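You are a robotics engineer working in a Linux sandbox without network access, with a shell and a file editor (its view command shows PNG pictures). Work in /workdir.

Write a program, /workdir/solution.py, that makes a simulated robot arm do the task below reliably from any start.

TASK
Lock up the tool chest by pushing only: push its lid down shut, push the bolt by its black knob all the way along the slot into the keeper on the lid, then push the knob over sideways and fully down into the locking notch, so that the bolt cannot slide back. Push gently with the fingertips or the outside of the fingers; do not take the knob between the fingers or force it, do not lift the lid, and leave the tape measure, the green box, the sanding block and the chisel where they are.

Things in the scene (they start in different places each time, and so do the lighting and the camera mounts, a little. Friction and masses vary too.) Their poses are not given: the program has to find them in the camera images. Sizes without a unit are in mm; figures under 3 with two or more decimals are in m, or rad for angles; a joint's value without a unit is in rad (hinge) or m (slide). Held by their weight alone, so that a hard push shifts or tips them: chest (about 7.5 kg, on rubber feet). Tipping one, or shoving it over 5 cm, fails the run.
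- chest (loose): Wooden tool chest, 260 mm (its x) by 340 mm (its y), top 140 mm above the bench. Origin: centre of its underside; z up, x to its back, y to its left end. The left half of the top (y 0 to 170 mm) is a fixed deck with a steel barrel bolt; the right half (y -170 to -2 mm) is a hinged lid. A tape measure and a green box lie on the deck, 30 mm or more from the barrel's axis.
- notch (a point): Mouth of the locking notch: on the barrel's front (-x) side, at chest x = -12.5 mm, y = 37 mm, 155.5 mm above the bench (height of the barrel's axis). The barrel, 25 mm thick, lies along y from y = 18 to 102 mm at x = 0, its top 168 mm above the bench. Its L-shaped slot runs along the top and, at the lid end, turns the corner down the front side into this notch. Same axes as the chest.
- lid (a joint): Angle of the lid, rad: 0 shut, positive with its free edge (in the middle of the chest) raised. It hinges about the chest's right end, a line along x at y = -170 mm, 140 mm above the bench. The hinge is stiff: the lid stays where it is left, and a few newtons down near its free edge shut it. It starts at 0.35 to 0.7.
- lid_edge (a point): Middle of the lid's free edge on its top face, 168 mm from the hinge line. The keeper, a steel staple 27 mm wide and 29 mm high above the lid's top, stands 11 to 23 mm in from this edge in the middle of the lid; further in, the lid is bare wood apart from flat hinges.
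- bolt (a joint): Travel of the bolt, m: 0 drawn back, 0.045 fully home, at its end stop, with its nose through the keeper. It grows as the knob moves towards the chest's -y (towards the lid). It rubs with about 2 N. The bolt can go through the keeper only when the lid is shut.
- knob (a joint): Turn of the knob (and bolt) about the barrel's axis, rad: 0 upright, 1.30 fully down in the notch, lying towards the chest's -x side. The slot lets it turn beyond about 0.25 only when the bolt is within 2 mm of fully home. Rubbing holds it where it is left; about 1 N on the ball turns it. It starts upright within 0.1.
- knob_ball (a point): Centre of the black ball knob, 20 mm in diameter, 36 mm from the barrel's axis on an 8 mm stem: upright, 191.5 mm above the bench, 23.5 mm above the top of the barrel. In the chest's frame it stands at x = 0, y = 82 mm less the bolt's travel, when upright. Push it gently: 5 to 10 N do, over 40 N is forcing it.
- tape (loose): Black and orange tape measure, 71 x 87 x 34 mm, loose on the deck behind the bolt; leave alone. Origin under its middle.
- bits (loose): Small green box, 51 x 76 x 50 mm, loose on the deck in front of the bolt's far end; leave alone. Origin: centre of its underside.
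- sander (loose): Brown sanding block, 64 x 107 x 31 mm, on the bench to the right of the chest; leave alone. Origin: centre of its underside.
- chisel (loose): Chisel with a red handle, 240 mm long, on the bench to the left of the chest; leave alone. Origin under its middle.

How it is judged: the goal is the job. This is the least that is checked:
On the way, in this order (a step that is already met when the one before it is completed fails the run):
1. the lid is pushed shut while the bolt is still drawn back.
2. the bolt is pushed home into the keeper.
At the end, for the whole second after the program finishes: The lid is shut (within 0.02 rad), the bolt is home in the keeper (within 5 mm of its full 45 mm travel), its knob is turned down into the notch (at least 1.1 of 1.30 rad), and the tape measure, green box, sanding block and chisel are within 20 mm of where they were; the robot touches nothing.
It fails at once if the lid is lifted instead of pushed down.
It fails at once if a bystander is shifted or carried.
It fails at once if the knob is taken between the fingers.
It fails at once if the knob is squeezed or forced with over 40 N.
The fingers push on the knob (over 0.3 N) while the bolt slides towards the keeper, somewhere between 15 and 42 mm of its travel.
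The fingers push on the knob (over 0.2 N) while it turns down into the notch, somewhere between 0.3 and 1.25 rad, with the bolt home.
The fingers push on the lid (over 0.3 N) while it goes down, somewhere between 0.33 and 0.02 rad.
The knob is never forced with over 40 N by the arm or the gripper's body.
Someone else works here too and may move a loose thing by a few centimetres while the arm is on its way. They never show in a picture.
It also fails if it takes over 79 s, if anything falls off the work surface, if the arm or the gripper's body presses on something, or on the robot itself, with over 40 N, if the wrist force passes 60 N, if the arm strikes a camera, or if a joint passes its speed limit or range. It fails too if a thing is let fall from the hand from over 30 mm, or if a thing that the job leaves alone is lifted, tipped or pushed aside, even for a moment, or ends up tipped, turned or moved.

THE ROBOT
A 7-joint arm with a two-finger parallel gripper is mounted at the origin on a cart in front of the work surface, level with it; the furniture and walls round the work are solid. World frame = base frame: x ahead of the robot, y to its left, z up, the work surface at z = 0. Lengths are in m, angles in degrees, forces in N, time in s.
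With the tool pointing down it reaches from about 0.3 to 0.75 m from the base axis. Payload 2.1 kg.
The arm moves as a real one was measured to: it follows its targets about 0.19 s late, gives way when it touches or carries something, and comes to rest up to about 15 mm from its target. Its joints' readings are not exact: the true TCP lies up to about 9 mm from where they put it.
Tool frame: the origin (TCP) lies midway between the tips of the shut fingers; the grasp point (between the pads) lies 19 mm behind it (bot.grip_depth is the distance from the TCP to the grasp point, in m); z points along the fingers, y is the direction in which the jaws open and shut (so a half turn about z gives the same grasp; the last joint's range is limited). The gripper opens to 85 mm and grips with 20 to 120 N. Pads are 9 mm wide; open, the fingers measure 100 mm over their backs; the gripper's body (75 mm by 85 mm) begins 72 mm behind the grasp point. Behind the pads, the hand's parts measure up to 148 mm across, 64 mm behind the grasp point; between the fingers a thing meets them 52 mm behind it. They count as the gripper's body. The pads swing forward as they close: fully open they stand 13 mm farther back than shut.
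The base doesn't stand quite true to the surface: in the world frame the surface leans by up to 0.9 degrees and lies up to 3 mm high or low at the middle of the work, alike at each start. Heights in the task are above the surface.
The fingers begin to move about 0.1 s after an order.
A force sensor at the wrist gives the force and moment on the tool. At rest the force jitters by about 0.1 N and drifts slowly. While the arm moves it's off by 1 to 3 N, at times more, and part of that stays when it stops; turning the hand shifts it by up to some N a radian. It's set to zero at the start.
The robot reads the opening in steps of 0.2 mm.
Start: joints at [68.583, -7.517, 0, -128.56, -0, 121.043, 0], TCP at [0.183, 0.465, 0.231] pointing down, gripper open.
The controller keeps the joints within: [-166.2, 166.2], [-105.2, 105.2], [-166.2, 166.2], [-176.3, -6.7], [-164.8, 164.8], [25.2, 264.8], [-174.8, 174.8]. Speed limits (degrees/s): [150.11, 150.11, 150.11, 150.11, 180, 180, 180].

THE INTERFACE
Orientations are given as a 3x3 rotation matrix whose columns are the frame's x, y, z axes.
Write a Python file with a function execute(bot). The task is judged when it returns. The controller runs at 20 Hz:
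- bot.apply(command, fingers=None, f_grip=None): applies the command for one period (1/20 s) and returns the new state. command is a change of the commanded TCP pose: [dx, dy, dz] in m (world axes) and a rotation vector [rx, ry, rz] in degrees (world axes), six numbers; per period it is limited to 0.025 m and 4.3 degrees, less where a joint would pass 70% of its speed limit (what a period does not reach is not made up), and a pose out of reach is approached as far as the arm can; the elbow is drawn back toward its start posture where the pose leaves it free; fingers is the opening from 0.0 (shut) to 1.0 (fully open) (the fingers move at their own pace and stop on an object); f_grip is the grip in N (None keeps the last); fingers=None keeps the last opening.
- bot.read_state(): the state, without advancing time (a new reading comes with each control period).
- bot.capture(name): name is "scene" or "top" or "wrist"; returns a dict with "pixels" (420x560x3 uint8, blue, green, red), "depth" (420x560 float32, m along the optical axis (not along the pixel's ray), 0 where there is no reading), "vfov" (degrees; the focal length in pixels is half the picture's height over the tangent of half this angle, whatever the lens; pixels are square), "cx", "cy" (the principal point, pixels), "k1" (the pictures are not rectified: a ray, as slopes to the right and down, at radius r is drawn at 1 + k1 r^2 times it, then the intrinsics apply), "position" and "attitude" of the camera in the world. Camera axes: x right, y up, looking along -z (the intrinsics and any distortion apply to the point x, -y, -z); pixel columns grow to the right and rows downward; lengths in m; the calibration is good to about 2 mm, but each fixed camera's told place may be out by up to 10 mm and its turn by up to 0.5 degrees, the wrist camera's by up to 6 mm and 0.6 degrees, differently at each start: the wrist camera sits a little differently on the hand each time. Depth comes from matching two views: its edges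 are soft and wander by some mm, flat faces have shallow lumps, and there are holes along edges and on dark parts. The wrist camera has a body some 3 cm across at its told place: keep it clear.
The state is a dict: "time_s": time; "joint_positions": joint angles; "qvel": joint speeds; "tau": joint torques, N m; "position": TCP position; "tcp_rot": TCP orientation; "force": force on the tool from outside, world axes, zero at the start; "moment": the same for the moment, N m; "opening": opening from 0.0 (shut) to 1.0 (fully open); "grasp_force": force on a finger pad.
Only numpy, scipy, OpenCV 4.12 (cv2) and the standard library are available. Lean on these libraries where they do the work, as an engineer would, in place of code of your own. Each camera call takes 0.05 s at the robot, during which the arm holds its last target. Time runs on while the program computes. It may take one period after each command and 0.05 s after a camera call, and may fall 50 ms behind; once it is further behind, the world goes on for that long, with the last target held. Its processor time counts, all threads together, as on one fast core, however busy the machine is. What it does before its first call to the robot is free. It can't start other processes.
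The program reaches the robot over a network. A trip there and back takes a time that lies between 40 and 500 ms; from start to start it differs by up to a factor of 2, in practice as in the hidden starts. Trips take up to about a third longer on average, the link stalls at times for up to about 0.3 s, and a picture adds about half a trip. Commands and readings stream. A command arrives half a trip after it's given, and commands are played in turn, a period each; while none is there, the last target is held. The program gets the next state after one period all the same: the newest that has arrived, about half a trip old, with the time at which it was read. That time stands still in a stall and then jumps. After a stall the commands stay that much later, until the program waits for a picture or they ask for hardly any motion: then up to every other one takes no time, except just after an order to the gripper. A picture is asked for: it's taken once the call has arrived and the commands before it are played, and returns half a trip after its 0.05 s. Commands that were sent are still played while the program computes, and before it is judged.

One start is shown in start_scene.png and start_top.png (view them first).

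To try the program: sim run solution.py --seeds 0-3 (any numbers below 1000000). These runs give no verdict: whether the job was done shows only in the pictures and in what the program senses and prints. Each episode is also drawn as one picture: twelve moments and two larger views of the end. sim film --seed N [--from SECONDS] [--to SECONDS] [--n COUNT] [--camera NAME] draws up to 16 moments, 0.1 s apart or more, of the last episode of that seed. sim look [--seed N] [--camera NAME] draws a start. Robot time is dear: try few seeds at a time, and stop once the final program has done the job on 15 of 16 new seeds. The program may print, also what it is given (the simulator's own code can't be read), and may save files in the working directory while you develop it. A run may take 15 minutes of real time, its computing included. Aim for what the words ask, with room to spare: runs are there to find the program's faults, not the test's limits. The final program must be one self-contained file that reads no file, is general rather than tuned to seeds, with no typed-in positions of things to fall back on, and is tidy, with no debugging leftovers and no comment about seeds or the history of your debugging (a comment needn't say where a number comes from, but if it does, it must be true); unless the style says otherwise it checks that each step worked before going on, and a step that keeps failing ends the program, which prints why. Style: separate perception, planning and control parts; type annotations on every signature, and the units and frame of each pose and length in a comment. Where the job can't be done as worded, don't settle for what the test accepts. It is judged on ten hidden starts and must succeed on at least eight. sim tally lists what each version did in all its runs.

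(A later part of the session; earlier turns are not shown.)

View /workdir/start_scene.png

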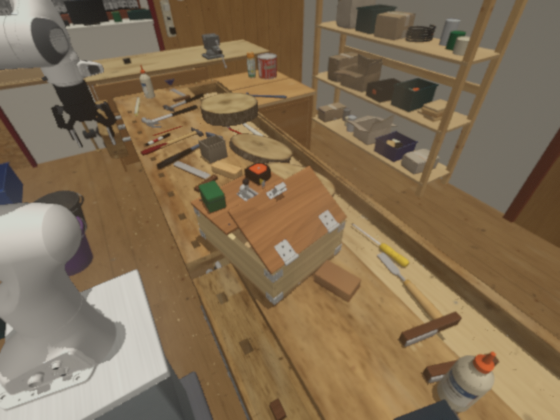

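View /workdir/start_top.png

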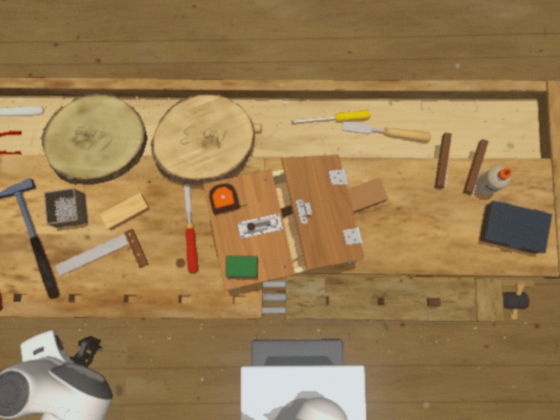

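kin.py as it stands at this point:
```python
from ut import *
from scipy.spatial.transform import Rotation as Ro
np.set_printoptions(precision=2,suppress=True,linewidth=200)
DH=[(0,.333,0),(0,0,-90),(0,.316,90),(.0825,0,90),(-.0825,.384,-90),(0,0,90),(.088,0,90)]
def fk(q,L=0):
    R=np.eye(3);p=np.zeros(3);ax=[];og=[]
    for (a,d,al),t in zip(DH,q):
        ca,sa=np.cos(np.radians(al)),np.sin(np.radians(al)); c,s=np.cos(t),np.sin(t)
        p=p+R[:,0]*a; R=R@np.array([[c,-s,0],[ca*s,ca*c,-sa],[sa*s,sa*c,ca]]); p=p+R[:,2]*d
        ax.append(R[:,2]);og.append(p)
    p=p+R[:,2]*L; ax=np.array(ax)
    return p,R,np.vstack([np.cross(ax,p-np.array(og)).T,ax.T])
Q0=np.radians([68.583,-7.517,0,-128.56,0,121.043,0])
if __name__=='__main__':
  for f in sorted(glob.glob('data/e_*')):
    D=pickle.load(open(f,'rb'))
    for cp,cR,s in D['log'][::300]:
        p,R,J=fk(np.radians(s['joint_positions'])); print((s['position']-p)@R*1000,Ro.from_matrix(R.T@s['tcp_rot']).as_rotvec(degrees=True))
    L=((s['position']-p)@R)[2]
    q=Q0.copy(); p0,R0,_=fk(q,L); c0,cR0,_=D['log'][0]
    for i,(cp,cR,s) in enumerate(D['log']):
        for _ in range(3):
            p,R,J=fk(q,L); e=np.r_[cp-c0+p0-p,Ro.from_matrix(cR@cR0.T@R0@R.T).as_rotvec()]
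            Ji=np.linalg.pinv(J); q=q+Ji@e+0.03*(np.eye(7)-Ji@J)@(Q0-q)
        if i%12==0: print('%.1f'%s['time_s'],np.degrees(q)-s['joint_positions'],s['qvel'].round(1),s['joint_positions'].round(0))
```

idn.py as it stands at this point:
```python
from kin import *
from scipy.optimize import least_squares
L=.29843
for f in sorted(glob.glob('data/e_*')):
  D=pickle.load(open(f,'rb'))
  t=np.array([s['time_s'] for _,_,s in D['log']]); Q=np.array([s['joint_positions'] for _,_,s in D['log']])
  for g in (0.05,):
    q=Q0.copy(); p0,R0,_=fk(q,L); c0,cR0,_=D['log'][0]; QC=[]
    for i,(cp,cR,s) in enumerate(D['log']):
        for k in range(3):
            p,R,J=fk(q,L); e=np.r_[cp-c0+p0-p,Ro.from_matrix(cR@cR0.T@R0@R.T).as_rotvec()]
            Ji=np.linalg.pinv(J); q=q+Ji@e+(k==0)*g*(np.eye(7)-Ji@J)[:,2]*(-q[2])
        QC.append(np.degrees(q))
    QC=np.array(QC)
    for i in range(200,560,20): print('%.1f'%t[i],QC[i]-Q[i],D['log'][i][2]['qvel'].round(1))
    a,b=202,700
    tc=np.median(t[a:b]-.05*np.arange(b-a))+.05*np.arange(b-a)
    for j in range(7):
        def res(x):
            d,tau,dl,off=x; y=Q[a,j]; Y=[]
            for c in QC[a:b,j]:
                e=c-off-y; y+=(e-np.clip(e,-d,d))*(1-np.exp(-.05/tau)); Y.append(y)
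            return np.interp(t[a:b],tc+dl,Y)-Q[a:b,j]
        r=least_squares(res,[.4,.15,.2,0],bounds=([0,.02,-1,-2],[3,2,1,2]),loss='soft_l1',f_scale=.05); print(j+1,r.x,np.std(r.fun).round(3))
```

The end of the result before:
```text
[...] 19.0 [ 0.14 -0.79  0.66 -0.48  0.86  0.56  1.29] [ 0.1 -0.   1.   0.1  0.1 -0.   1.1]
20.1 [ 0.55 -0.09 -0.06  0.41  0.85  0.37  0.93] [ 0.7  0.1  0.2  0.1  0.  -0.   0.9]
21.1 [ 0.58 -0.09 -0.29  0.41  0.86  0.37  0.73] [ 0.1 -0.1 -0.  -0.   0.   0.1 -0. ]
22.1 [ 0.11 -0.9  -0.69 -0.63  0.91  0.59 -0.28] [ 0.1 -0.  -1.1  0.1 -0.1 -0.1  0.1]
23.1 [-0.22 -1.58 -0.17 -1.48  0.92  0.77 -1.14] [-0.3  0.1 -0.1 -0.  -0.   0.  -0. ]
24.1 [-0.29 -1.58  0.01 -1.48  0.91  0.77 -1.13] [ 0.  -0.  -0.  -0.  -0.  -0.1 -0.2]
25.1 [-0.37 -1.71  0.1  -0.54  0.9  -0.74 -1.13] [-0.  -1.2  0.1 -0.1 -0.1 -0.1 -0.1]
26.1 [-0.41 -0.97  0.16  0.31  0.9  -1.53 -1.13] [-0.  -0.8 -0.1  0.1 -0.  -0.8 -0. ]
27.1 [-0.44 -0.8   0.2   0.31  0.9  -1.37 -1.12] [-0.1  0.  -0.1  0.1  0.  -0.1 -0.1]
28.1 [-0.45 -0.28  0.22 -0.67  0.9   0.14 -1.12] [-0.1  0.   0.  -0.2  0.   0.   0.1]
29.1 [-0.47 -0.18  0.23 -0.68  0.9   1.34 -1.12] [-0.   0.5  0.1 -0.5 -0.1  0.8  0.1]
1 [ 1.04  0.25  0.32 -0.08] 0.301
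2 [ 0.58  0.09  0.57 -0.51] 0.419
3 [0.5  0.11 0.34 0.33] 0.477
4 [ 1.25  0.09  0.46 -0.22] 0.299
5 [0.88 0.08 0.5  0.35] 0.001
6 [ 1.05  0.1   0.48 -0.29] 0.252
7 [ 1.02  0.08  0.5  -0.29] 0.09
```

```bash
cd /workdir; cat > idn.py <<'E'
from kin import *
from scipy.optimize import least_squares
L=.29843
Kq=np.diag([40,30,50,25,35,25,10.]); Bq=np.diag([4,6,5,5,3,2,1.])
def ik_step(q,cp,cR,g):
    for k in range(3):
        p,R,J=fk(q,L); e=np.r_[cp-p,Ro.from_matrix(cR@R.T).as_rotvec()]
        Ji=np.linalg.pinv(J); q=q+Ji@e+(k==0)*g*(np.eye(7)-Ji@J)[:,2]*(-q[2])
    return q
def plant(q,v,qc,J,kx,kr,b,fr,off,ext=0):
    K=Kq+J.T@np.diag([kx]*3+[kr]*3)@J; B=b*(Bq+J.T@np.diag([37]*3+[2]*3)@J)+.05*K
    tau=K@(qc-q)-off+ext; v=v.copy()
    for _ in range(12):
        for j in range(7):
            r=tau[j]-B[j]@v+B[j,j]*v[j]; v[j]=(r-min(max(r,-fr[j]),fr[j]))/B[j,j]
    return q+.05*v,v
if __name__=='__main__':
 for f in sorted(glob.glob('data/e_*')):
  D=pickle.load(open(f,'rb'))
  t=np.array([s['time_s'] for _,_,s in D['log']]); Q=np.radians([s['joint_positions'] for _,_,s in D['log']])
  for g in (0.03,0.05):
    q=Q0.copy(); p0,R0,_=fk(q,L); c0,cR0,_=D['log'][0]; QC=[]
    for cp,cR,s in D['log']:
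        q=ik_step(q,cp-c0+p0,cR@cR0.T@R0,g); QC.append(q)
    a,b=260,600
    tc=np.median(t[a:b]-.05*np.arange(b-a))+.05*np.arange(b-a); Js=[fk(q,L)[2] for q in Q[a:b]]
    def res(x):
        q=Q[a];v=np.zeros(7);Y=[]
        for c,J in zip(QC[a:b],Js):
            q,v=plant(q,v,c,J,x[0]*1000,x[1]*10,x[2],x[4:11],np.r_[0,x[11],0,x[12],0,x[13],0]);Y.append(q)
        Y=np.array(Y); E=np.stack([np.interp(t[a:b],tc+x[3],Y[:,j]) for j in range(7)],1)-Q[a:b]
        return (np.einsum('nij,nj->ni',np.array(Js),E)*[1000,1000,1000,200,200,200]).ravel()
    r=least_squares(res,[.5,1.5,1,.2,.7,.9,.7,.7,.7,.4,.4,0,0,0],max_nfev=12,diff_step=None); print(g,r.x,r.fun.reshape(-1,6).std(0),flush=True)
E
timeout 600 python3 idn.py
```

```text
0.03 [ 0.33  3.17  0.26  0.35  0.01  0.75  0.4   0.95  1.6   0.89  0.79 -1.06  0.94  0.15] [0.44 0.59 0.67 0.16 0.2  0.37]
0.05 [ 0.38  3.77  0.25  0.35  0.    0.8   0.45  0.97  1.83  0.95  0.94 -1.17  1.06  0.19] [0.43 0.65 0.66 0.14 0.19 0.43]
0.03 [ 0.5   6.44  2.28  0.32 -0.    0.89  0.27  1.28  6.68  1.47  1.5  -1.87  1.82  0.59] [0.71 1.11 1.19 0.05 0.33 0.59]
0.05 [ 0.4   3.93  2.12  0.31  0.02  0.77  0.31  1.11  1.78  1.2   0.98 -1.47  1.32  0.35] [0.73 1.14 1.15 0.08 0.28 0.47]
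```

```bash
cd /workdir; cat > solution.py <<'E'
"""Lock the tool chest by pushing with the shut fingers: lid down, bolt home, knob into the notch.

Units: m, rad, N and s unless a comment says otherwise.
Frames:
  world  the robot's base frame, as the joint readings give it
  chest  origin at the centre of the underside, x to the back, y to the left end, z up
  tool   origin between the fingertips (TCP), z along the fingers, y along the jaws' travel
"""
from __future__ import annotations

from collections import deque
from typing import Any, NamedTuple

import cv2
import numpy as np
from scipy.optimize import least_squares
from scipy.spatial.transform import Rotation

Array = np.ndarray

# The chest (m and rad, chest frame).
HALF_SIZE = np.array([0.130, 0.170])
DECK_Z = 0.140
HINGE_Y = -0.170
AXIS_Z = 0.1555
KNOB_BACK_Y = 0.082
KNOB_ARM = 0.036
BALL_RADIUS = 0.010
FULL_TRAVEL = 0.045
FULL_TURN = 1.30
SLOT_TURN = 0.25

# Half sizes of the two shut fingertips together (m, tool x and y).
TIP_HALF_X = 0.0045
TIP_HALF_Y = 0.0075


class StepFailed(Exception):
    """The job cannot go on; the message says why."""


class TryAgain(Exception):
    """This attempt has to be given up and made anew from a fresh look."""


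# ======================================================================================
# Perception
# ======================================================================================

class Chest(NamedTuple):
    """Pose of the chest: origin (m, world) and axes (columns, world)."""
    origin: Array
    axes: Array

    def to_world(self, points: Array) -> Array:
        """Points in m, chest frame to world frame."""
        return points @ self.axes.T + self.origin

    def from_world(self, points: Array) -> Array:
        """Points in m, world frame to chest frame."""
        return (points - self.origin) @ self.axes


class Knob(NamedTuple):
    """Centre of the ball (m, chest frame), travel of the bolt (m) and turn of the knob (rad)."""
    ball: Array
    travel: float
    turn: float


class View(NamedTuple):
    """A point for each pixel (m, world), which of them are usable, and the camera (m, world)."""
    points: Array
    valid: Array
    eye: Array


class WristMount(NamedTuple):
    """Correction of the wrist camera's told place (m, camera axes) and the hand's pixels."""
    shift: Array
    hand: Array


def grow(mask: Array, pixels: int) -> Array:
    """Dilate a boolean image."""
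    return cv2.dilate(mask.astype(np.uint8), np.ones((2 * pixels + 1,) * 2, np.uint8)) > 0


def pixel_rays(picture: dict, cols: Array, rows: Array) -> Array:
    """Undistorted rays through pixels (world axes), of unit length along the optical axis."""
    focal = picture["depth"].shape[0] / 2 / np.tan(np.radians(picture["vfov"]) / 2)
    right, down = (cols - picture["cx"]) / focal, (rows - picture["cy"]) / focal
    drawn = right ** 2 + down ** 2
    scale = np.ones_like(drawn)
    for _ in range(4):
        scale = 1 + picture["k1"] * drawn / scale ** 2
    rays = np.stack([right / scale, -down / scale, -np.ones_like(scale)], axis=-1)
    return rays @ picture["attitude"].T


def make_view(picture: dict, mount: WristMount | None = None) -> View:
    """Turn a depth picture into points (m, world), less the hand if the mount is given."""
    depth = picture["depth"]
    eye, valid = picture["position"], depth > 0
    if mount is not None:
        eye, valid = eye + picture["attitude"] @ mount.shift, valid & ~mount.hand
    rows, cols = np.indices(depth.shape, sparse=True)
    return View(eye + pixel_rays(picture, cols, rows) * depth[..., None], valid, eye)


def calibrate_wrist(picture: dict, tcp: Array, tcp_rot: Array) -> WristMount:
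    """Find the wrist camera's offset from where it sees the shut fingertips.

    tcp (m, world) and tcp_rot (world) are the resting hand's pose. Depth gives the plane of the
    pads' near side; the end of the dark seam between the pads gives the tip within that plane.
    """
    view = make_view(picture)
    x, y, z = np.moveaxis((view.points - tcp) @ tcp_rot, -1, 0)  # m, tool frame
    hand = view.valid & (z < 0.008)
    side = hand & (z > -0.016) & (z < -0.004) & (abs(y) < 0.012) & (abs(x) < 0.015)
    if side.sum() < 20:
        raise TryAgain("the fingertips do not show in the wrist picture")
    side &= abs(y - np.median(y[side])) < 0.004
    side_x = np.median(x[side])

    grey = picture["pixels"].max(axis=2).astype(np.float32)
    seam = cv2.morphologyEx(grey, cv2.MORPH_BLACKHAT, np.ones((1, 9), np.uint8))
    row, col = (int(np.median(index)) for index in np.nonzero(side))
    col += int(np.argmax(seam[row, col - 6:col + 7])) - 6
    strip = seam[row - 20:row + 1, col - 4:col + 5][::-1]  # from the pads out past the tip
    strength = strip.sum(axis=1) / max(strip[:2].sum() / 2, 1.0)
    past = int(np.argmax(strength < 0.5))
    if past == 0:
        raise TryAgain("the seam between the fingertips does not show in the wrist picture")
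    tip_row = row - past + (0.5 - strength[past]) / (strength[past - 1] - strength[past])
    tip_col = col + np.average(np.arange(-4, 5), weights=strip[max(past - 4, 0):past].sum(axis=0))

    eye = (view.eye - tcp) @ tcp_rot  # m, tool frame
    ray = pixel_rays(picture, np.array(tip_col), np.array(tip_row)) @ tcp_rot
    seen_tip = eye + ray * (side_x - eye[0]) / ray[0]
    shift = np.array([-TIP_HALF_X, 0.0, 0.0]) - seen_tip
    if np.linalg.norm(shift) > 0.013:
        raise TryAgain("the fingertips are not where the wrist camera should see them")
    return WristMount(picture["attitude"].T @ tcp_rot @ shift, grow(hand, 4))


def fit_plane(points: Array) -> Array:
    """Coefficients (a, b, c) of z = a x + b y + c through most of the points (m, any frame)."""
    terms = np.column_stack([points[:, :2], np.ones(len(points))])
    plane = np.array([0.0, 0.0, np.median(points[:, 2])])
    for band in (0.008, 0.004, 0.002):  # m
        near = abs(terms @ plane - points[:, 2]) < band
        plane = np.linalg.lstsq(terms[near], points[near, 2], rcond=None)[0]
    return plane


def find_chest(view: View) -> Chest:
    """Rough pose of the chest from overhead: the raised patch of its size, lid end highest."""
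    height = view.points[..., 2]  # m, world
    raised = view.valid & (height > DECK_Z - 0.025) & (height < DECK_Z + 0.16)
    raised = cv2.morphologyEx(raised.astype(np.uint8), cv2.MORPH_OPEN, np.ones((3, 3))) > 0
    count, labels = cv2.connectedComponents(grow(raised, 10).astype(np.uint8))
    best, least_misfit = None, 0.10  # m
    for label in range(1, count):
        points = view.points[raised & (labels == label)]
        centre, size, degrees = cv2.minAreaRect(points[:, :2].astype(np.float32))
        misfit = np.linalg.norm(np.sort(size) - 2 * HALF_SIZE)
        if misfit >= least_misfit:
            continue
        yaw = np.radians(degrees + (90 if size[0] > size[1] else 0))
        on_left = (points[:, :2] - centre) @ [-np.sin(yaw), np.cos(yaw)] > 0
        if np.median(points[on_left, 2]) > np.median(points[~on_left, 2]):
            yaw += np.pi
        best = Chest(np.array([*centre, 0.0]), Rotation.from_euler("z", yaw).as_matrix())
        least_misfit = misfit
    if best is None:
        raise TryAgain("the chest does not show in the overhead picture")
    return best


def level_chest(view: View, chest: Chest) -> Chest:
    """Correct the chest's height and lean from the plane of its deck."""
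    points = chest.from_world(view.points[::3, ::3][view.valid[::3, ::3]])
    x, y, z = points.T  # m, chest frame
    deck = points[(abs(x) < 0.12) & (y > 0.01) & (y < 0.16) & (abs(z - DECK_Z) < 0.025)]
    if len(deck) < 200:
        raise TryAgain("the deck does not show in the wrist picture")
    slope_x, slope_y, height = fit_plane(deck)
    axes = chest.axes @ Rotation.from_rotvec([slope_y, -slope_x, 0.0]).as_matrix()
    return Chest(chest.to_world(np.array([0.0, 0.0, height])) - DECK_Z * axes[:, 2], axes)


def measure_lid(view: View, chest: Chest) -> float:
    """Angle of the lid (rad), from its bare wood on both sides of the keeper."""
    x, y, z = chest.from_world(view.points[::3, ::3][view.valid[::3, ::3]]).T  # m, chest frame
    radius, angle = np.hypot(y - HINGE_Y, z - DECK_Z), np.arctan2(z - DECK_Z, y - HINGE_Y)
    wood = (abs(x) > 0.035) & (abs(x) < 0.11) & (radius > 0.09) & (radius < 0.15) & (angle > -0.1)
    if wood.sum() < 50:
        raise TryAgain("the lid does not show in the wrist picture")
    return float(np.median(angle[wood]))


def chest_outline(view: View, chest: Chest) -> Array:
    """Points (m, chest x and y) where the top of the chest drops away to the bench."""
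    points = chest.from_world(view.points)
    x, y, z = np.moveaxis(points, -1, 0)
    nearby = (abs(x) < HALF_SIZE[0] + 0.07) & (abs(y) < HALF_SIZE[1] + 0.07)
    top = view.valid & nearby & (z > DECK_Z - 0.006) & ((z < DECK_Z + 0.006) | (y < 0))
    rim = top & grow(~top, 1) & grow(view.valid & (z < DECK_Z - 0.06), 4)
    return points[rim][:, :2]


def align_chest(view: View, chest: Chest) -> Chest:
    """Correct the chest's place and yaw by fitting its rectangle to the outline in view."""
    outline = chest_outline(view, chest)
    if len(outline) < 100:
        raise TryAgain("the chest's outline does not show in the wrist picture")

    def overhang(pose: Array) -> Array:
        """How far (m) each point lies outside the x and y sides, at pose (x, y, yaw)."""
        cos, sin = np.cos(pose[2]), np.sin(pose[2])
        return abs((outline - pose[:2]) @ np.array([[cos, -sin], [sin, cos]])) - HALF_SIZE

    def distances(pose: Array) -> Array:
        """Signed distance (m) of each point from the rectangle."""
        return overhang(pose).max(axis=1)

    pose = np.zeros(3)  # m, m, rad in the chest frame as known so far
    for scale in (0.03, 0.008, 0.002):  # m
        pose = least_squares(distances, pose, loss="cauchy", f_scale=scale,
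                             x_scale=[0.01, 0.01, 0.05], max_nfev=15).x
    if (abs(overhang(pose)) < 0.003).sum(axis=0).min() < 50:
        raise TryAgain("the chest's outline does not fit the wrist picture")
    return Chest(chest.to_world(np.array([pose[0], pose[1], 0.0])),
                 chest.axes @ Rotation.from_euler("z", pose[2]).as_matrix())


def track_chest(view: View, chest: Chest) -> Chest:
    """Pose of the chest in a wrist view, from a guess that may be some centimetres out."""
    for _ in range(3):
        guess, chest = chest, align_chest(view, level_chest(view, chest))
        if np.linalg.norm(chest.origin - guess.origin) < 0.005:
            break
    return chest


def ball_centre(travel: float, turn: float) -> Array:
    """Centre of the ball (m, chest frame) at a travel (m) and turn (rad)."""
    return np.array([-KNOB_ARM * np.sin(turn), KNOB_BACK_Y - travel,
                     AXIS_Z + KNOB_ARM * np.cos(turn)])


def find_knob(view: View, chest: Chest) -> Knob:
    """Search along the L-shaped slot for the ball, then fit a sphere of its size to it."""
    points = chest.from_world(view.points[view.valid])
    x, y, z = points.T  # m, chest frame
    from_axis = np.hypot(x, z - AXIS_Z)
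    points = points[(abs(from_axis - KNOB_ARM) < BALL_RADIUS + 0.004) & (z > AXIS_Z + 0.005)
                    & (x < 0.024) & (y > 0.020) & (y < 0.100)]
    guesses = np.array(
        [ball_centre(travel, turn) for travel in np.linspace(0, FULL_TRAVEL, 16)
         for turn in np.linspace(-SLOT_TURN, SLOT_TURN, 7)]
        + [ball_centre(FULL_TRAVEL, turn) for turn in np.linspace(SLOT_TURN, FULL_TURN, 15)])
    on_sphere = abs(np.linalg.norm(points - guesses[:, None], axis=2) - BALL_RADIUS) < 0.003
    ball = guesses[np.argmax(on_sphere.sum(axis=1))]

    def distances(centre: Array, surface: Array) -> Array:
        """Signed distance (m) of each surface point from the sphere."""
        return np.linalg.norm(surface - centre, axis=1) - BALL_RADIUS

    to_eye = chest.from_world(view.eye) - ball
    to_eye /= np.linalg.norm(to_eye)
    for _ in range(2):
        cap = points[(distances(ball, points) < 0.005) & ((points - ball) @ to_eye > 0.001)]
        if len(cap) < 30:
            raise TryAgain("the knob does not show in the wrist picture")
        fit = least_squares(distances, ball, args=(cap,), loss="soft_l1", f_scale=0.001,
                            x_scale=0.01, max_nfev=15)
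        ball = fit.x
    if np.median(abs(fit.fun)) > 0.0015:
        raise TryAgain("what shows at the slot is not shaped like the knob")
    return Knob(ball, float(KNOB_BACK_Y - ball[1]), float(np.arctan2(-ball[0], ball[2] - AXIS_Z)))


# ======================================================================================
# Planning: every position is the TCP's, in m, in the chest frame
# ======================================================================================

HAND_IN_CHEST = np.diag([1.0, -1.0, -1.0])  # tool axes: fingers down, camera on the front side
LID_VIEWPOINT = np.array([-0.050, -0.040, 0.320])
BOLT_VIEWPOINT = np.array([0.0, 0.110, 0.245])
NOTCH_VIEWPOINT = np.array([0.005, 0.045, 0.245])
CLEAR_Z = 0.220  # the fingertips pass over everything on the deck
PUSH_Z = 0.184  # below the upright ball's middle, above the barrel and the tape measure
LID_PRESS_X = -0.060  # bare wood, well beside the keeper
LID_PRESS_RADIUS = 0.140  # from the hinge


class Stroke(NamedTuple):
    """A push along a path (m, chest frame) at a speed (m/s).

    It ends at the path's end, at stop_force (N) within the last stop_zone (m) of the path, where
    a hard stop is expected, or at max_force (N) anywhere.
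    """
    path: Array
    speed: float
    stop_zone: float
    stop_force: float
    max_force: float


def plan_lid(angle: float) -> Stroke:
    """Follow one spot of the lid along its arc, from above its angle (rad) to just past shut."""
    angles = np.linspace(angle + 0.12, -0.08, 16)
    path = np.column_stack([np.full_like(angles, LID_PRESS_X),
                            HINGE_Y + LID_PRESS_RADIUS * np.cos(angles) - TIP_HALF_Y,
                            DECK_Z + LID_PRESS_RADIUS * np.sin(angles)])
    return Stroke(path, speed=0.028, stop_zone=0.016, stop_force=10.0, max_force=20.0)


def plan_slide(knob: Knob) -> Stroke:
    """Push the ball along the slot to the end stop with the back of one finger."""
    reach = BALL_RADIUS + TIP_HALF_Y
    path = np.array([[knob.ball[0], knob.ball[1] + reach + 0.020, PUSH_Z],
                     [knob.ball[0], KNOB_BACK_Y - FULL_TRAVEL + reach - 0.008, PUSH_Z]])
    return Stroke(path, speed=0.014, stop_zone=0.013, stop_force=6.0, max_force=10.0)


def plan_tip_over(knob: Knob) -> Stroke:
    """Sweep level across the barrel, tipping the ball over until it lies under the fingertips.

    The fingers run a little behind the ball, so that one of them alone meets it and a glancing
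    touch drives the bolt home rather than back.
    """
    y = knob.ball[1] + 0.003
    path = np.array([[knob.ball[0] + BALL_RADIUS + TIP_HALF_X + 0.010, y, PUSH_Z],
                     [ball_centre(FULL_TRAVEL, FULL_TURN)[0] + 0.006, y, PUSH_Z]])
    return Stroke(path, speed=0.016, stop_zone=0.0, stop_force=7.0, max_force=7.0)


def plan_seat(knob: Knob) -> Stroke:
    """Press the tipped ball straight down to the bottom of the notch with a fingertip."""
    seated = ball_centre(FULL_TRAVEL, FULL_TURN)
    x, y = seated[0] + 0.003, knob.ball[1] + 0.003
    path = np.array([[x, y, PUSH_Z], [x, y, seated[2] + BALL_RADIUS - 0.006]])
    return Stroke(path, speed=0.010, stop_zone=0.010, stop_force=5.0, max_force=9.0)


def above(point: Array, height: float) -> Array:
    """The point, raised to the height if it is lower (m, chest frame)."""
    return np.array([point[0], point[1], max(point[2], height)])


# ======================================================================================
# Control: every position is in m, in the world frame
# ======================================================================================

PERIOD = 0.05  # s
ARM_LAG = 0.19  # s
TRAVEL_SPEED = 0.20  # m/s, mean
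TRAVEL_ACCEL = 0.40  # m/s^2, peak
TURN_SPEED = 0.7  # rad/s, mean
CREEP_SPEED = 0.010  # m/s, into a hard stop
MAX_TRIM = 0.018  # m
BUMP_FORCE = 10.0  # N


class Polyline:
    """A path through points (m), addressed by the distance (m) along it."""

    def __init__(self, points: Array) -> None:
        legs = np.diff(points, axis=0)
        self.corners = points[:-1]
        self.spans = np.maximum(np.linalg.norm(legs, axis=1), 1e-9)
        self.headings = legs / self.spans[:, None]
        self.starts = np.cumsum(self.spans) - self.spans
        self.length = float(self.spans.sum())

    def at(self, distance: float) -> tuple[Array, Array]:
        """Point (m) and unit heading at a distance; the last leg runs on past the end."""
        leg = max(int(np.searchsorted(self.starts, distance)) - 1, 0)
        heading = self.headings[leg]
        return self.corners[leg] + (distance - self.starts[leg]) * heading, heading

    def progress(self, point: Array) -> float:
        """Distance (m) along the path of the place nearest to the point (m)."""
        along = np.clip(((point - self.corners) * self.headings).sum(axis=1), 0.0, self.spans)
        gaps = np.linalg.norm(self.corners + along[:, None] * self.headings - point, axis=1)
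        leg = np.argmin(gaps)
        return float(self.starts[leg] + along[leg])


class Arm:
    """Moves the shut hand, trimming out the friction and sag that keep it off its target."""

    def __init__(self, bot: Any) -> None:
        self.bot = bot
        self.state = bot.read_state()
        self.goal = self.position.copy()  # where the TCP should be
        self.trim = np.zeros(3)  # added to the goal to make the TCP get there
        self.sent = self.position.copy()  # the commanded TCP position
        self.rotation = self.state["tcp_rot"].copy()  # the commanded tool axes
        self.forces = deque([self.state["force"]], maxlen=3)
        self.lag = 2 * ARM_LAG  # s from a command to the reading of its effect

    @property
    def position(self) -> Array:
        """The newest reading of the TCP's position (m, world)."""
        return self.state["position"]

    @property
    def force(self) -> Array:
        """The smoothed force on the tool (N, world axes)."""
        return np.mean(self.forces, axis=0)

    def step(self, error: Array | None = None, rotation: Array | None = None) -> None:
        """Command the goal for one period, integrating a position error (m) into the trim."""
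        if error is not None:
            change = 0.8 / self.lag * PERIOD * np.clip(error, -0.006, 0.006)
            self.trim = np.clip(self.trim + change, -MAX_TRIM, MAX_TRIM)
        rotation = self.rotation if rotation is None else rotation
        target = self.goal + self.trim
        turn = Rotation.from_matrix(rotation @ self.rotation.T).as_rotvec(degrees=True)
        self.state = self.bot.apply(np.concatenate([target - self.sent, turn]), 0.0, 20.0)
        self.sent, self.rotation = target, rotation
        self.forces.append(self.state["force"])

    def pause(self, seconds: float) -> None:
        """Hold the present command."""
        for _ in range(round(seconds / PERIOD)):
            self.step()

    def travel(self, waypoints: Array, rotation: Array | None = None,
               guarded: bool = False) -> None:
        """Move smoothly through free space by waypoints (m) to the given tool axes."""
        path = Polyline(np.vstack([self.goal, waypoints]))
        first, rest_force = self.rotation, self.force
        last = first if rotation is None else rotation
        turn = Rotation.from_matrix(last @ first.T).as_rotvec()
        seconds = max(path.length / TRAVEL_SPEED, np.linalg.norm(turn) / TURN_SPEED,
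                      np.pi * np.sqrt(path.length / (2 * TRAVEL_ACCEL)))
        count = int(np.ceil(seconds * (1.3 if guarded else 1.0) / PERIOD))
        for share in (1 - np.cos(np.pi * np.arange(1, count + 1) / count)) / 2:
            self.goal = path.at(share * path.length)[0]
            self.step(rotation=Rotation.from_rotvec(share * turn).as_matrix() @ first)
            if guarded and np.linalg.norm(self.force - rest_force) > BUMP_FORCE:
                raise TryAgain("the hand met something on its way in")

    def settle(self, tolerance: float, seconds: float) -> None:
        """Trim until the TCP is within the tolerance (m) of the goal or the time is up."""
        self.pause(self.lag)
        for _ in range(round(seconds / PERIOD)):
            error = self.goal - self.position
            if np.linalg.norm(error) < tolerance:
                return
            self.step(error)

    def push(self, stroke: Stroke, chest: Chest, rest_force: Array) -> bool:
        """Make the stroke, trimming across its path; True if a force (N) ended it.

        rest_force (N, world axes) is the sensor's reading while the hand touches nothing.
        """
        path = Polyline(chest.to_world(stroke.path))
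        ordered = 0.0  # m along the path
        while True:
            reached = path.progress(self.position)
            left = path.length - reached
            nearest, heading = path.at(reached)
            load = self.force - rest_force
            if np.linalg.norm(load) > stroke.max_force or (
                    left < stroke.stop_zone and -load @ heading > stroke.stop_force):
                return True
            if left < 1e-4:
                return False
            if ordered - reached > 0.08:
                raise TryAgain("the arm does not follow its commands")
            slowing = left < stroke.stop_zone + stroke.speed * self.lag
            ordered += PERIOD * (CREEP_SPEED if slowing else stroke.speed)
            error = nearest - self.position
            self.goal = nearest + (ordered - reached) * heading
            self.step(error - (error @ heading) * heading)

    def ease_off(self) -> None:
        """Take the load off by drawing the goal back to where the TCP is."""
        for goal in np.linspace(self.goal, self.position, 7)[1:]:
            self.goal = goal
            self.step()


# ======================================================================================
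# The job
# ======================================================================================

ATTEMPTS = 4
LAST_START = 64.0  # s; an attempt begun later could not be finished in time
LID_SHUT = 0.02  # rad
BOLT_HOME = FULL_TRAVEL - 0.004  # m
KNOB_DOWN = 1.2  # rad


class Job:
    """Looks, pushes and checks; each step raises TryAgain unless it is seen to have worked."""

    def __init__(self, bot: Any) -> None:
        self.bot = bot
        self.arm = Arm(bot)
        self.chest: Chest | None = None
        self.mount: WristMount | None = None

    def go_to(self, viewpoint: Array) -> None:
        """Rise clear, cross to the viewpoint (m, chest frame) and come to rest."""
        here = self.chest.from_world(self.arm.goal)
        route = np.array([above(here, viewpoint[2] - 0.015), viewpoint])
        self.arm.travel(self.chest.to_world(route), self.chest.axes @ HAND_IN_CHEST)
        self.arm.pause(2 * ARM_LAG)

    def look_from(self, viewpoint: Array) -> View:
        """Take a wrist view from the viewpoint (m, chest frame) and update the chest's pose."""
        self.go_to(viewpoint)
        if self.mount is None:
            self.arm.pause(0.5)
        picture = self.bot.capture("wrist")
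        if self.mount is None:
            state = self.bot.read_state()
            self.mount = calibrate_wrist(picture, state["position"], state["tcp_rot"])
        view = make_view(picture, self.mount)
        self.chest = track_chest(view, self.chest)
        return view

    def approach(self, stroke: Stroke, tolerance: float) -> View:
        """Come down to the stroke's start, to a tolerance (m), and take a last wrist view."""
        start = stroke.path[0]
        self.arm.travel(self.chest.to_world(np.array([above(start, CLEAR_Z), start])), guarded=True)
        self.arm.settle(tolerance, 1.2)
        return make_view(self.bot.capture("wrist"), self.mount)

    def approach_knob(self, stroke: Stroke, knob: Knob) -> Knob:
        """Come down beside the knob and measure it again from there."""
        seen = find_knob(self.approach(stroke, 0.0015), self.chest)
        if np.linalg.norm(seen.ball - knob.ball) > 0.005:
            raise TryAgain("the knob moved while the hand was on its way")
        return seen

    def back_off(self, offset: Array) -> None:
        """Unload the fingertips and draw them back by an offset (m, chest axes)."""
        self.arm.ease_off()
        self.arm.travel(self.arm.goal + self.chest.axes @ offset)

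    def locate_chest(self) -> None:
        """Find the chest from overhead, and time the network by the picture's delay."""
        self.arm.pause(0.2)
        delays = []  # s; each is the exposure and one and a half trips
        for _ in range(3):
            asked = self.bot.read_state()["time_s"]
            picture = self.bot.capture("top")
            delays.append(self.bot.read_state()["time_s"] - asked)
        self.arm.lag = ARM_LAG + PERIOD + np.clip((np.median(delays) - PERIOD) / 1.5, 0.1, 0.6)
        self.chest = find_chest(make_view(picture))

    def shut_lid(self) -> None:
        """Press the lid down and check that it lies flush with the deck."""
        view = self.look_from(LID_VIEWPOINT)
        stroke = plan_lid(measure_lid(view, self.chest))
        view = self.approach(stroke, 0.006)
        self.chest = track_chest(view, self.chest)
        if np.linalg.norm(self.chest.to_world(stroke.path[0]) - self.arm.goal) > 0.008:
            raise TryAgain("the chest moved while the hand was on its way")
        self.arm.push(stroke, self.chest, self.arm.force)
        self.arm.ease_off()
        angle = measure_lid(self.look_from(BOLT_VIEWPOINT), self.chest)
        if angle > LID_SHUT:
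            raise TryAgain(f"the lid is still open by {angle:.3f} rad")

    def slide_bolt(self) -> None:
        """Push the bolt to its end stop and check where the knob stands."""
        knob = find_knob(self.look_from(BOLT_VIEWPOINT), self.chest)
        knob = self.approach_knob(plan_slide(knob), knob)
        stopped = self.arm.push(plan_slide(knob), self.chest, self.arm.force)
        self.back_off(np.array([0.0, 0.010, 0.0]))
        knob = find_knob(self.look_from(NOTCH_VIEWPOINT), self.chest)
        if knob.travel < BOLT_HOME or not (stopped or knob.turn > SLOT_TURN + 0.15):
            raise TryAgain(f"the bolt is not at its end stop (travel {knob.travel:.4f} m)")

    def turn_knob(self) -> None:
        """Tip the knob over, press it into the notch and check that the chest is locked."""
        knob = find_knob(self.look_from(NOTCH_VIEWPOINT), self.chest)
        knob = self.approach_knob(plan_tip_over(knob), knob)
        rest_force = self.arm.force
        if self.arm.push(plan_tip_over(knob), self.chest, rest_force):
            self.back_off(np.array([0.010, 0.0, 0.0]))
            self.slide_bolt()
            raise TryAgain("the knob would not tip over into the notch")
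        self.arm.push(plan_seat(knob), self.chest, rest_force)
        self.arm.ease_off()
        view = self.look_from(NOTCH_VIEWPOINT)
        knob, angle = find_knob(view, self.chest), measure_lid(view, self.chest)
        found = f"lid {angle:.3f} rad, bolt {knob.travel:.4f} m, knob {knob.turn:.2f} rad"
        if knob.turn < KNOB_DOWN or knob.travel < BOLT_HOME or angle > LID_SHUT:
            raise TryAgain(f"the chest is not locked: {found}")
        print(f"Locked: {found}")

    def run(self) -> None:
        """Do the steps in order, giving each a few attempts."""
        for step in (self.locate_chest, self.shut_lid, self.slide_bolt, self.turn_knob):
            for _ in range(ATTEMPTS):
                if self.bot.read_state()["time_s"] > LAST_START:
                    raise StepFailed(f"no time is left for {step.__name__}")
                try:
                    step()
                    break
                except TryAgain as reason:
                    print(f"{step.__name__}: {reason}")
            else:
                raise StepFailed(f"{step.__name__} failed {ATTEMPTS} times")


def execute(bot: Any) -> None:
    """Lock the chest, or stop clear of it and print why."""
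    job = Job(bot)
    try:
        job.run()
    except StepFailed as reason:
        print(f"Stopped: {reason}")
        if job.chest is not None:
            job.go_to(above(job.chest.from_world(job.arm.goal), LID_VIEWPOINT[2]))
E
cat > t1.py <<'E'
import solution as S, numpy as np, pickle, glob, time
from scipy.spatial.transform import Rotation as Ro
np.set_printoptions(precision=2,suppress=True,linewidth=200)
def sh(c): return c.to_world(np.array([0,0.06,.14]))*1000,Ro.from_matrix(c.axes).as_euler('xyz',degrees=True)
for f in sorted(glob.glob('data/c_*')):
    d=pickle.load(open(f,'rb')); v=S.make_view(d['top']); c=S.find_chest(v); print(*sh(c),S.measure_lid(v,c))
for f in sorted(glob.glob('data/e_*')):
    D=pickle.load(open(f,'rb')); P=D['pics']
    for p in P:
        try:
            m=S.calibrate_wrist(p['wrist'],p['state']['position'],p['state']['tcp_rot']); print('mount',p['state']['tcp_rot'].T@p['wrist']['attitude']@m.shift*1000)
        except S.TryAgain as e: print(e)
    p=P[0];m=S.calibrate_wrist(p['wrist'],p['state']['position'],p['state']['tcp_rot'])
    c0=S.Chest(D['o'],D['C']); print(*sh(c0))
    for p in P[:3]:
      for off in ([0,0,0],[.035,-.03,0],[-.04,.03,0]):
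        t=time.process_time(); v=S.make_view(p['wrist'],m); c=S.track_chest(v,S.Chest(c0.origin+off,c0.axes)); k=S.find_knob(v,c)
        print(*sh(c),'%.3f'%S.measure_lid(v,c),k.ball*1000,c.to_world(k.ball)*1000,'%.2f'%(time.process_time()-t))
E
python3 t1.py
cat > t2.py <<'E'
from idn import *
import solution as S, sys
class Fake:
    def __init__(s,x,delay=5):
        s.q=Q0.copy(); s.qc=Q0.copy(); s.v=np.zeros(7); s.cp,s.cR,_=fk(Q0,L); s.t=0; s.x=x; s.h=[s.st()]*delay
    def st(s):
        p,R,_=fk(s.q,L); return dict(position=p,tcp_rot=R,force=np.zeros(3),time_s=s.t,joint_positions=np.degrees(s.q))
    def read_state(s): return s.h[0]
    def apply(s,c,*a):
        x=s.x; s.cp=s.cp+c[:3]; s.cR=Ro.from_rotvec(c[3:],degrees=True).as_matrix()@s.cR; s.qc=ik_step(s.qc,s.cp,s.cR,.04)
        s.q,s.v=plant(s.q,s.v,s.qc,fk(s.q,L)[2],x[0]*1000,x[1]*10,x[2],x[4:11],np.r_[0,x[11],0,x[12],0,x[13],0]); s.t+=.05
        s.h=s.h[1:]+[s.st()]; s.tr.append(s.h[-1]['position']); return s.h[0]
x=[.4,3.5,1.5,0,.35,.8,.45,1.05,1.7,1.05,.95,-1.3,1.2,.27]
for yaw,o in ((-20,[.5,-.05,0]),(0,[.55,.03,0]),(22,[.48,0,0])):
    b=Fake(x); b.tr=[]; J=S.Job(b); a=J.arm; c=J.chest=S.Chest(np.array(o),Ro.from_euler('z',yaw,degrees=True).as_matrix())
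    def ap(st,tol):
        s=st.path[0]; a.travel(c.to_world(np.array([S.above(s,S.CLEAR_Z),s])),guarded=True); a.settle(tol,1.2); a.pause(.4)
    def pu(st,n):
        b.tr=[]; a.push(st,c,0*a.force); T=c.from_world(np.array(b.tr))*1000; print(n,'%.1f'%b.t,st.path[[0,-1]].ravel()*1000); print(T[::8].T.round(1))
    J.go_to(S.LID_VIEWPOINT); st=S.plan_lid(.5); ap(st,.006); a.push(st,c,0*a.force); a.ease_off(); J.go_to(S.BOLT_VIEWPOINT)
    k=S.Knob(S.ball_centre(0,0),0,0); st=S.plan_slide(k); ap(st,.0015); pu(st,'slide'); J.back_off(np.array([0,.01,0])); J.go_to(S.NOTCH_VIEWPOINT)
    k=S.Knob(S.ball_centre(.045,0),0,0); st=S.plan_tip_over(k); ap(st,.0015); pu(st,'tip'); pu(S.plan_seat(k),'seat')
E
python3 t2.py
```

```text
[536.38  14.8  140.  ] [  0.    0.  -18.7] 0.49883795642476175
[489.4   -4.15 140.  ] [0.   0.   4.18] 0.365351972130005
[505.7  31.6 140. ] [ 0.    0.   21.52] 0.48186136474615093
[490.14 161.3  140.  ] [ 0.    0.   20.66] 0.5924272719979597
mount [0.53 0.74 2.44]
mount [0.57 0.57 2.05]
mount [0.48 0.54 1.82]
mount [0.25 1.06 2.5 ]
mount [0.55 0.61 1.86]
[489.4   -4.15 140.  ] [0.   0.   4.18]
[488.45  -2.74 140.96] [-0.09 -0.69  4.46] 0.351 [  2.6   71.91 191.27] [489.49   9.37 192.24] 0.05
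[488.45  -2.74 140.96] [-0.09 -0.69  4.46] 0.350 [  2.6   71.91 191.27] [489.49   9.37 192.24] 0.16
[488.45  -2.74 140.96] [-0.09 -0.69  4.46] 0.350 [  2.6   71.91 191.27] [489.49   9.37 192.24] 0.17
[489.39   1.43 142.25] [ 0.05 -0.8   4.59] 0.353 [  3.89  70.87 191.27] [491.68  12.47 193.58] 0.18
[489.39   1.43 142.25] [ 0.05 -0.8   4.59] 0.353 [  3.89  70.87 191.27] [491.68  12.47 193.58] 0.16
[489.39   1.43 142.25] [ 0.05 -0.8   4.59] 0.353 [  3.89  70.87 191.27] [491.68  12.47 193.58] 0.19
[488.9    2.38 142.33] [ 0.04 -0.8   4.31] 0.355 [  4.04  70.8  191.38] [491.4   13.37 193.77] 0.19
[488.9    2.38 142.33] [ 0.04 -0.8   4.31] 0.355 [  4.04  70.8  191.38] [491.4   13.37 193.77] 0.17
[488.9    2.38 142.33] [ 0.04 -0.8   4.31] 0.355 [  4.04  70.8  191.38] [491.4   13.37 193.77] 0.18
mount [-4.49  1.68 -2.54]
mount [-4.3   1.5  -0.55]
mount [-4.57  1.51 -2.76]
mount [-4.87  2.07 -0.99]
mount [-4.52  1.47 -1.78]
[536.38  14.8  140.  ] [  0.    0.  -18.7]
[520.49   9.5  143.23] [  0.55  -0.43 -18.2 ] 0.473 [ -1.88  76.14 191.28] [523.22  25.06 194.64] 0.06
[520.49   9.5  143.23] [  0.55  -0.43 -18.2 ] 0.473 [ -1.88  76.14 191.28] [523.22  25.06 194.64] 0.16
[520.49   9.5  143.23] [  0.55  -0.43 -18.2 ] 0.473 [ -1.88  76.14 191.28] [523.22  25.06 194.64] 0.17
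[521.89  11.53 143.24] [  0.68  -0.47 -18.13] 0.475 [ -0.95  75.87 191.11] [525.33  26.46 194.53] 0.16
[521.89  11.53 143.24] [  0.68  -0.47 -18.13] 0.475 [ -0.95  75.87 191.11] [525.33  26.46 194.53] 0.19
[521.89  11.53 143.24] [  0.68  -0.47 -18.13] 0.475 [ -0.95  75.87 191.11] [525.33  26.46 194.53] 0.18
[521.45  12.37 143.25] [  0.71  -0.45 -18.1 ] 0.478 [ -0.42  75.02 191.26] [525.13  26.3  194.68] 0.19
[521.45  12.37 143.25] [  0.71  -0.45 -18.1 ] 0.478 [ -0.42  75.02 191.26] [525.13  26.3  194.68] 0.18
[521.45  12.37 143.25] [  0.71  -0.45 -18.1 ] 0.478 [ -0.42  75.02 191.26] [525.13  26.3  194.68] 0.18
slide 22.5 [ -0.  119.5 184.   -0.   46.5 184. ]
[[  0.1   0.7   1.4   1.3   0.1  -0.9  -1.3  -0.7   0.    0.2   0.2   0.1   0.   -0.1  -0.    0.    0.1]
 [119.6 116.4 112.4 108.3 103.9  99.5  95.   89.6  83.9  78.3  72.7  67.2  61.6  57.   53.   49.   45. ]
 [183.3 182.4 181.4 181.8 183.4 184.4 184.6 184.5 184.3 184.1 184.  184.  184.  184.  184.  184.  184. ]]
tip 31.6 [ 24.5   40.   184.   -28.69  40.   184.  ]
[[ 25.2  23.5  19.4  14.    7.9   1.4  -5.2 -11.4 -17.6 -23.7 -29.2]
 [ 38.8  38.6  39.5  39.7  39.5  39.3  39.2  39.3  39.3  39.3  39.3]
 [182.5 180.8 180.8 182.9 184.5 185.  184.9 184.3 183.9 183.8 184. ]]
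seat 33.9 [-31.69  40.   184.   -31.69  40.   169.13]
[[-30.2 -29.1 -30.5 -32.1 -32.7 -32.2]
 [ 39.5  40.   39.5  39.4  39.7  40. ]
 [184.3 184.1 180.8 177.3 173.7 169.7]]
slide 22.1 [ -0.  119.5 184.   -0.   46.5 184. ]
[[  0.3   0.6   1.    1.4   0.9  -0.1  -0.6  -0.5  -0.2   0.    0.1  -0.    0.    0.    0.    0. ]
 [119.  115.5 111.2 107.  102.7  98.5  93.8  88.2  82.6  76.9  71.3  65.7  60.2  55.9  51.9  47.8]
 [183.7 183.  182.2 181.7 182.5 183.8 184.4 184.5 184.3 184.1 184.1 184.1 184.1 184.  184.  184. ]]
tip 31.6 [ 24.5   40.   184.   -28.69  40.   184.  ]
[[ 23.8  23.8  22.1  17.1  10.9   4.2  -2.7  -9.3 -15.6 -22.  -28. ]
 [ 38.5  38.6  39.6  40.   39.9  39.7  39.6  39.7  39.7  39.8  39.7]
 [182.2 182.2 181.4 182.5 184.2 185.1 185.3 184.8 184.  183.7 183.9]]
seat 33.9 [-31.69  40.   184.   -31.69  40.   169.13]
[[-30.1 -28.5 -30.  -31.8 -32.5 -32.2]
 [ 39.8  40.1  39.9  39.7  39.7  39.9]
 [184.3 184.6 181.4 177.6 173.7 169.8]]
slide 22.6 [ -0.  119.5 184.   -0.   46.5 184. ]
[[  0.1  -0.2  -0.5  -0.8  -1.   -1.1  -1.2  -0.6   0.2   0.5   0.3   0.1   0.    0.1   0.1   0.1   0.1]
 [119.9 117.  113.1 108.6 104.   99.5  95.3  90.7  85.3  79.7  74.2  68.6  63.1  58.2  54.2  50.2  46.2]
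 [183.3 183.5 183.6 183.7 183.5 183.3 183.2 183.5 183.9 183.9 183.9 184.  184.  184.  183.9 183.9 183.9]]
tip 31.6 [ 24.5   40.   184.   -28.69  40.   184.  ]
[[ 24.3  21.8  17.2  11.6   5.4  -1.   -7.5 -14.  -20.5 -26.9]
 [ 39.7  39.3  39.6  40.1  40.3  40.3  40.2  40.2  40.1  40.1]
 [182.2 180.5 181.3 183.2 184.3 184.6 184.5 184.4 184.2 184.1]]
seat 34.0 [-31.69  40.   184.   -31.69  40.   169.13]
[[-31.  -31.  -32.  -32.9 -32.9 -32.1]
 [ 40.1  40.1  40.3  40.3  40.1  39.8]
 [184.2 183.3 180.4 177.5 174.2 170.3]]
```

```bash
cd /workdir; cat > tail.py <<'E'

import pickle, time
np.set_printoptions(precision=1,suppress=True,linewidth=200)
_exec=execute
class _P:
    def __init__(s,b): s.b=b; s.log=[]; s.pics=[]
    def read_state(s): return s.b.read_state()
    def apply(s,*a):
        r=s.b.apply(*a); s.log.append((a[0],r)); return r
    def capture(s,n):
        c=s.b.capture(n); s.pics.append((n,c,s.b.read_state())); return c
def execute(bot):
    global find_knob, measure_lid, track_chest, calibrate_wrist
    P=_P(bot); T=lambda:'%.1f'%bot.read_state()['time_s']; pushes=[]; chests=[]
    fk,ml,tc,cw,pu=find_knob,measure_lid,track_chest,calibrate_wrist,Arm.push
    def find_knob(v,c):
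        k=fk(v,c); print(T(),'knob',k.ball*1000,'trav %.1f turn %.2f'%(k.travel*1000,k.turn),'tcp',c.from_world(bot.read_state()['position'])*1000); return k
    def measure_lid(v,c):
        a=ml(v,c); print(T(),'lid %.3f'%a); return a
    def track_chest(v,c):
        n=tc(v,c); chests.append(tuple(n)); d=c.from_world(n.origin)*1000
        if len(chests)==1 or np.linalg.norm(d)>5: print(T(),'chest',n.origin*1000,Rotation.from_matrix(n.axes).as_euler('xyz',degrees=True),'moved',d)
        return n
    def calibrate_wrist(p,a,R):
        m=cw(p,a,R); print('mount',R.T@p['attitude']@m.shift*1000); return m
    def push(s,st,c,f):
        i=len(P.log); r=pu(s,st,c,f); L=[x[1] for x in P.log[i-1:]]
        X=c.from_world(np.array([l['position'] for l in L]))*1000; F=(np.array([l['force'] for l in L])-f)@c.axes
        pushes.append((st.path,X,F)); print(T(),'PUSH',r,'end',X[-1],'plan',st.path[-1]*1000,'F',F[-1],'lag %.2f'%s.lag); return r
    Arm.push=push
    try: _exec(P)
    finally:
        name='data/r_%d.pkl'%(P.pics[0][1]['position'][0]*1e6); print(name)
        pickle.dump(dict(log=P.log,pics=P.pics,pushes=pushes,chests=chests),open(name,'wb'))
E
cat solution.py tail.py > dbg.py; sim run dbg.py --seeds 0-2
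```

```text
seed 0: ran (43.02 s, 0.14 s of it while the program computed)
  peaks (forces smoothed over 0.04 s; joint_speed as a share of its limit): {'wrist_N': 13.88, 'joint_speed': 0.18}
  printed:
    mount [-3.4  2.1  0.3]
    6.0 chest [519.9 -33.5   1.5] [-0.5 -0.8 22.8] moved [-12.9  -5.8   1.5]
    6.0 lid 0.487
    13.1 PUSH True end [-60.5 -38.6 140. ] plan [-60.  -37.9 128.8] F [-3.4  2.8 10.5] lag 0.43
    16.0 chest [522.7 -28.8   3.8] [-0.3 -0.9 23. ] moved [6.  1.4 1.7]
    16.0 lid -0.000
    17.0 knob [  4.2  72.2 191.5] trav 9.8 turn -0.12 tcp [  2.1 105.8 240.5]
    19.0 knob [  3.9  72.9 191.5] trav 9.1 turn -0.11 tcp [  5.4 108.7 184. ]
    25.3 PUSH True end [  4.4  52.6 183. ] plan [  3.9  46.5 184. ] F [-1.3  6.3 -1.2] lag 0.43
    27.7 knob [  6.8  38.3 191.1] trav 43.7 turn -0.19 tcp [ 15.3  50.9 249. ]
    28.9 knob [  7.1  38.8 191.3] trav 43.2 turn -0.20 tcp [ 14.4  49.3 249. ]
    32.3 knob [  6.3  39.1 191.1] trav 42.9 turn -0.18 tcp [ 31.1  43.7 181.9]
    36.9 PUSH False end [-28.8  41.9 185.4] plan [-28.7  42.1 184. ] F [-0.  -0.3  0.5] lag 0.43
    39.2 PUSH True end [-40.3  42.2 173.6] plan [-31.7  42.1 169.1] F [-8.3 -0.   6.5] lag 0.43
    41.5 knob [-32.1  39.3 165. ] trav 42.7 turn 1.28 tcp [ 17.3  40.2 244.6]
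    41.5 lid -0.000
    Locked: lid -0.000 rad, bolt 0.0427 m, knob 1.28 rad
    data/r_314112.pkl
seed 1: ran (42.91 s, 0.13 s of it while the program computed)
  peaks (forces smoothed over 0.04 s; joint_speed as a share of its limit): {'wrist_N': 13.66, 'joint_speed': 0.16}
  printed:
    mount [-2.1 -3.9 -1. ]
    5.4 chest [516.1  85.3   5. ] [ 0.  -0.8 21.3] moved [ -1.9 -19.7   5. ]
    5.4 lid 0.616
    13.1 PUSH True end [-59.3 -38.  138.5] plan [-60.  -37.9 128.8] F [-2.9  2.6 11. ] lag 0.43
    15.9 chest [518.4  87.7   5.7] [ 0.1 -0.9 21.5] moved [5.8 1.6 0.6]
    15.9 lid -0.001
    17.0 knob [  2.3  78.4 191.4] trav 3.6 turn -0.06 tcp [  0.2 106.2 241.1]
    19.5 knob [  2.2  78.5 191.2] trav 3.5 turn -0.06 tcp [  1.9 116.  183.6]
    26.1 PUSH True end [  3.   51.7 183.5] plan [  2.2  46.5 184. ] F [-0.7  6.7 -0.6] lag 0.43
    28.5 knob [  4.6  37.8 191.2] trav 44.2 turn -0.13 tcp [ 16.8  51.4 244.1]
    29.5 knob [  4.7  38.  191.2] trav 44.0 turn -0.13 tcp [ 16.6  50.2 244.1]
    32.7 knob [  3.7  37.8 190.8] trav 44.2 turn -0.11 tcp [ 29.8  39.5 179.8]
    36.9 PUSH False end [-28.7  40.3 184.6] plan [-28.7  40.8 184. ] F [-0.2 -0.   0. ] lag 0.43
    39.2 PUSH True end [-39.8  41.1 173. ] plan [-31.7  40.8 169.1] F [-6.7  0.1  7.3] lag 0.43
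    41.4 knob [-31.9  38.1 165. ] trav 43.9 turn 1.28 tcp [ 14.   40.9 245.4]
    41.4 lid -0.000
    Locked: lid -0.000 rad, bolt 0.0439 m, knob 1.28 rad
    data/r_308941.pkl
seed 2: ran (41.4 s, 0.12 s of it while the program computed)
  peaks (forces smoothed over 0.04 s; joint_speed as a share of its limit): {'wrist_N': 13.84, 'joint_speed': 0.2}
  printed:
    mount [-4.5  1.5 -1.3]
    5.7 chest [501.5 -43.9   1.9] [  0.7  -0.4 -18.4] moved [-9.8 -5.4  1.9]
    5.7 lid 0.469
    12.4 PUSH True end [-59.5 -37.7 140. ] plan [-60.  -37.9 128.8] F [-3.9  0.3 10.7] lag 0.38
    15.2 lid -0.001
    16.1 knob [ -0.1  75.9 191.4] trav 6.1 turn 0.00 tcp [  0.7 106.7 241.2]
    18.7 knob [ -0.6  76.  191.2] trav 6.0 turn 0.02 tcp [ -1.2 113.6 183.5]
    25.2 PUSH True end [ -0.6  52.  183.9] plan [ -0.6  46.5 184. ] F [-0.8  6.6 -3.4] lag 0.38
    27.5 knob [  0.8  38.3 191.4] trav 43.7 turn -0.02 tcp [  7.7  54.2 247.4]
    28.4 knob [  0.5  38.3 191.3] trav 43.7 turn -0.01 tcp [  7.2  53.7 247.4]
    31.7 knob [ -0.1  37.6 191.2] trav 44.4 turn 0.00 tcp [ 26.   39.  180.9]
    36.0 PUSH False end [-28.6  40.5 185.7] plan [-28.7  40.6 184. ] F [0.6 0.2 0.6] lag 0.38
    37.9 PUSH True end [-36.9  40.8 178.6] plan [-31.7  40.6 169.1] F [-6.7  0.7  5.1] lag 0.38
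    40.0 knob [-31.9  38.6 164.8] trav 43.4 turn 1.29 tcp [ 12.9  49.  244. ]
    40.0 lid -0.001
    Locked: lid -0.001 rad, bolt 0.0434 m, knob 1.29 rad
    data/r_298719.pkl
seed 0 drawn, picture: /workdir/pics/film_9_0.png
seed 1 drawn, picture: /workdir/pics/film_9_1.png
seed 2 drawn, picture: /workdir/pics/film_9_2.png
3 run
```

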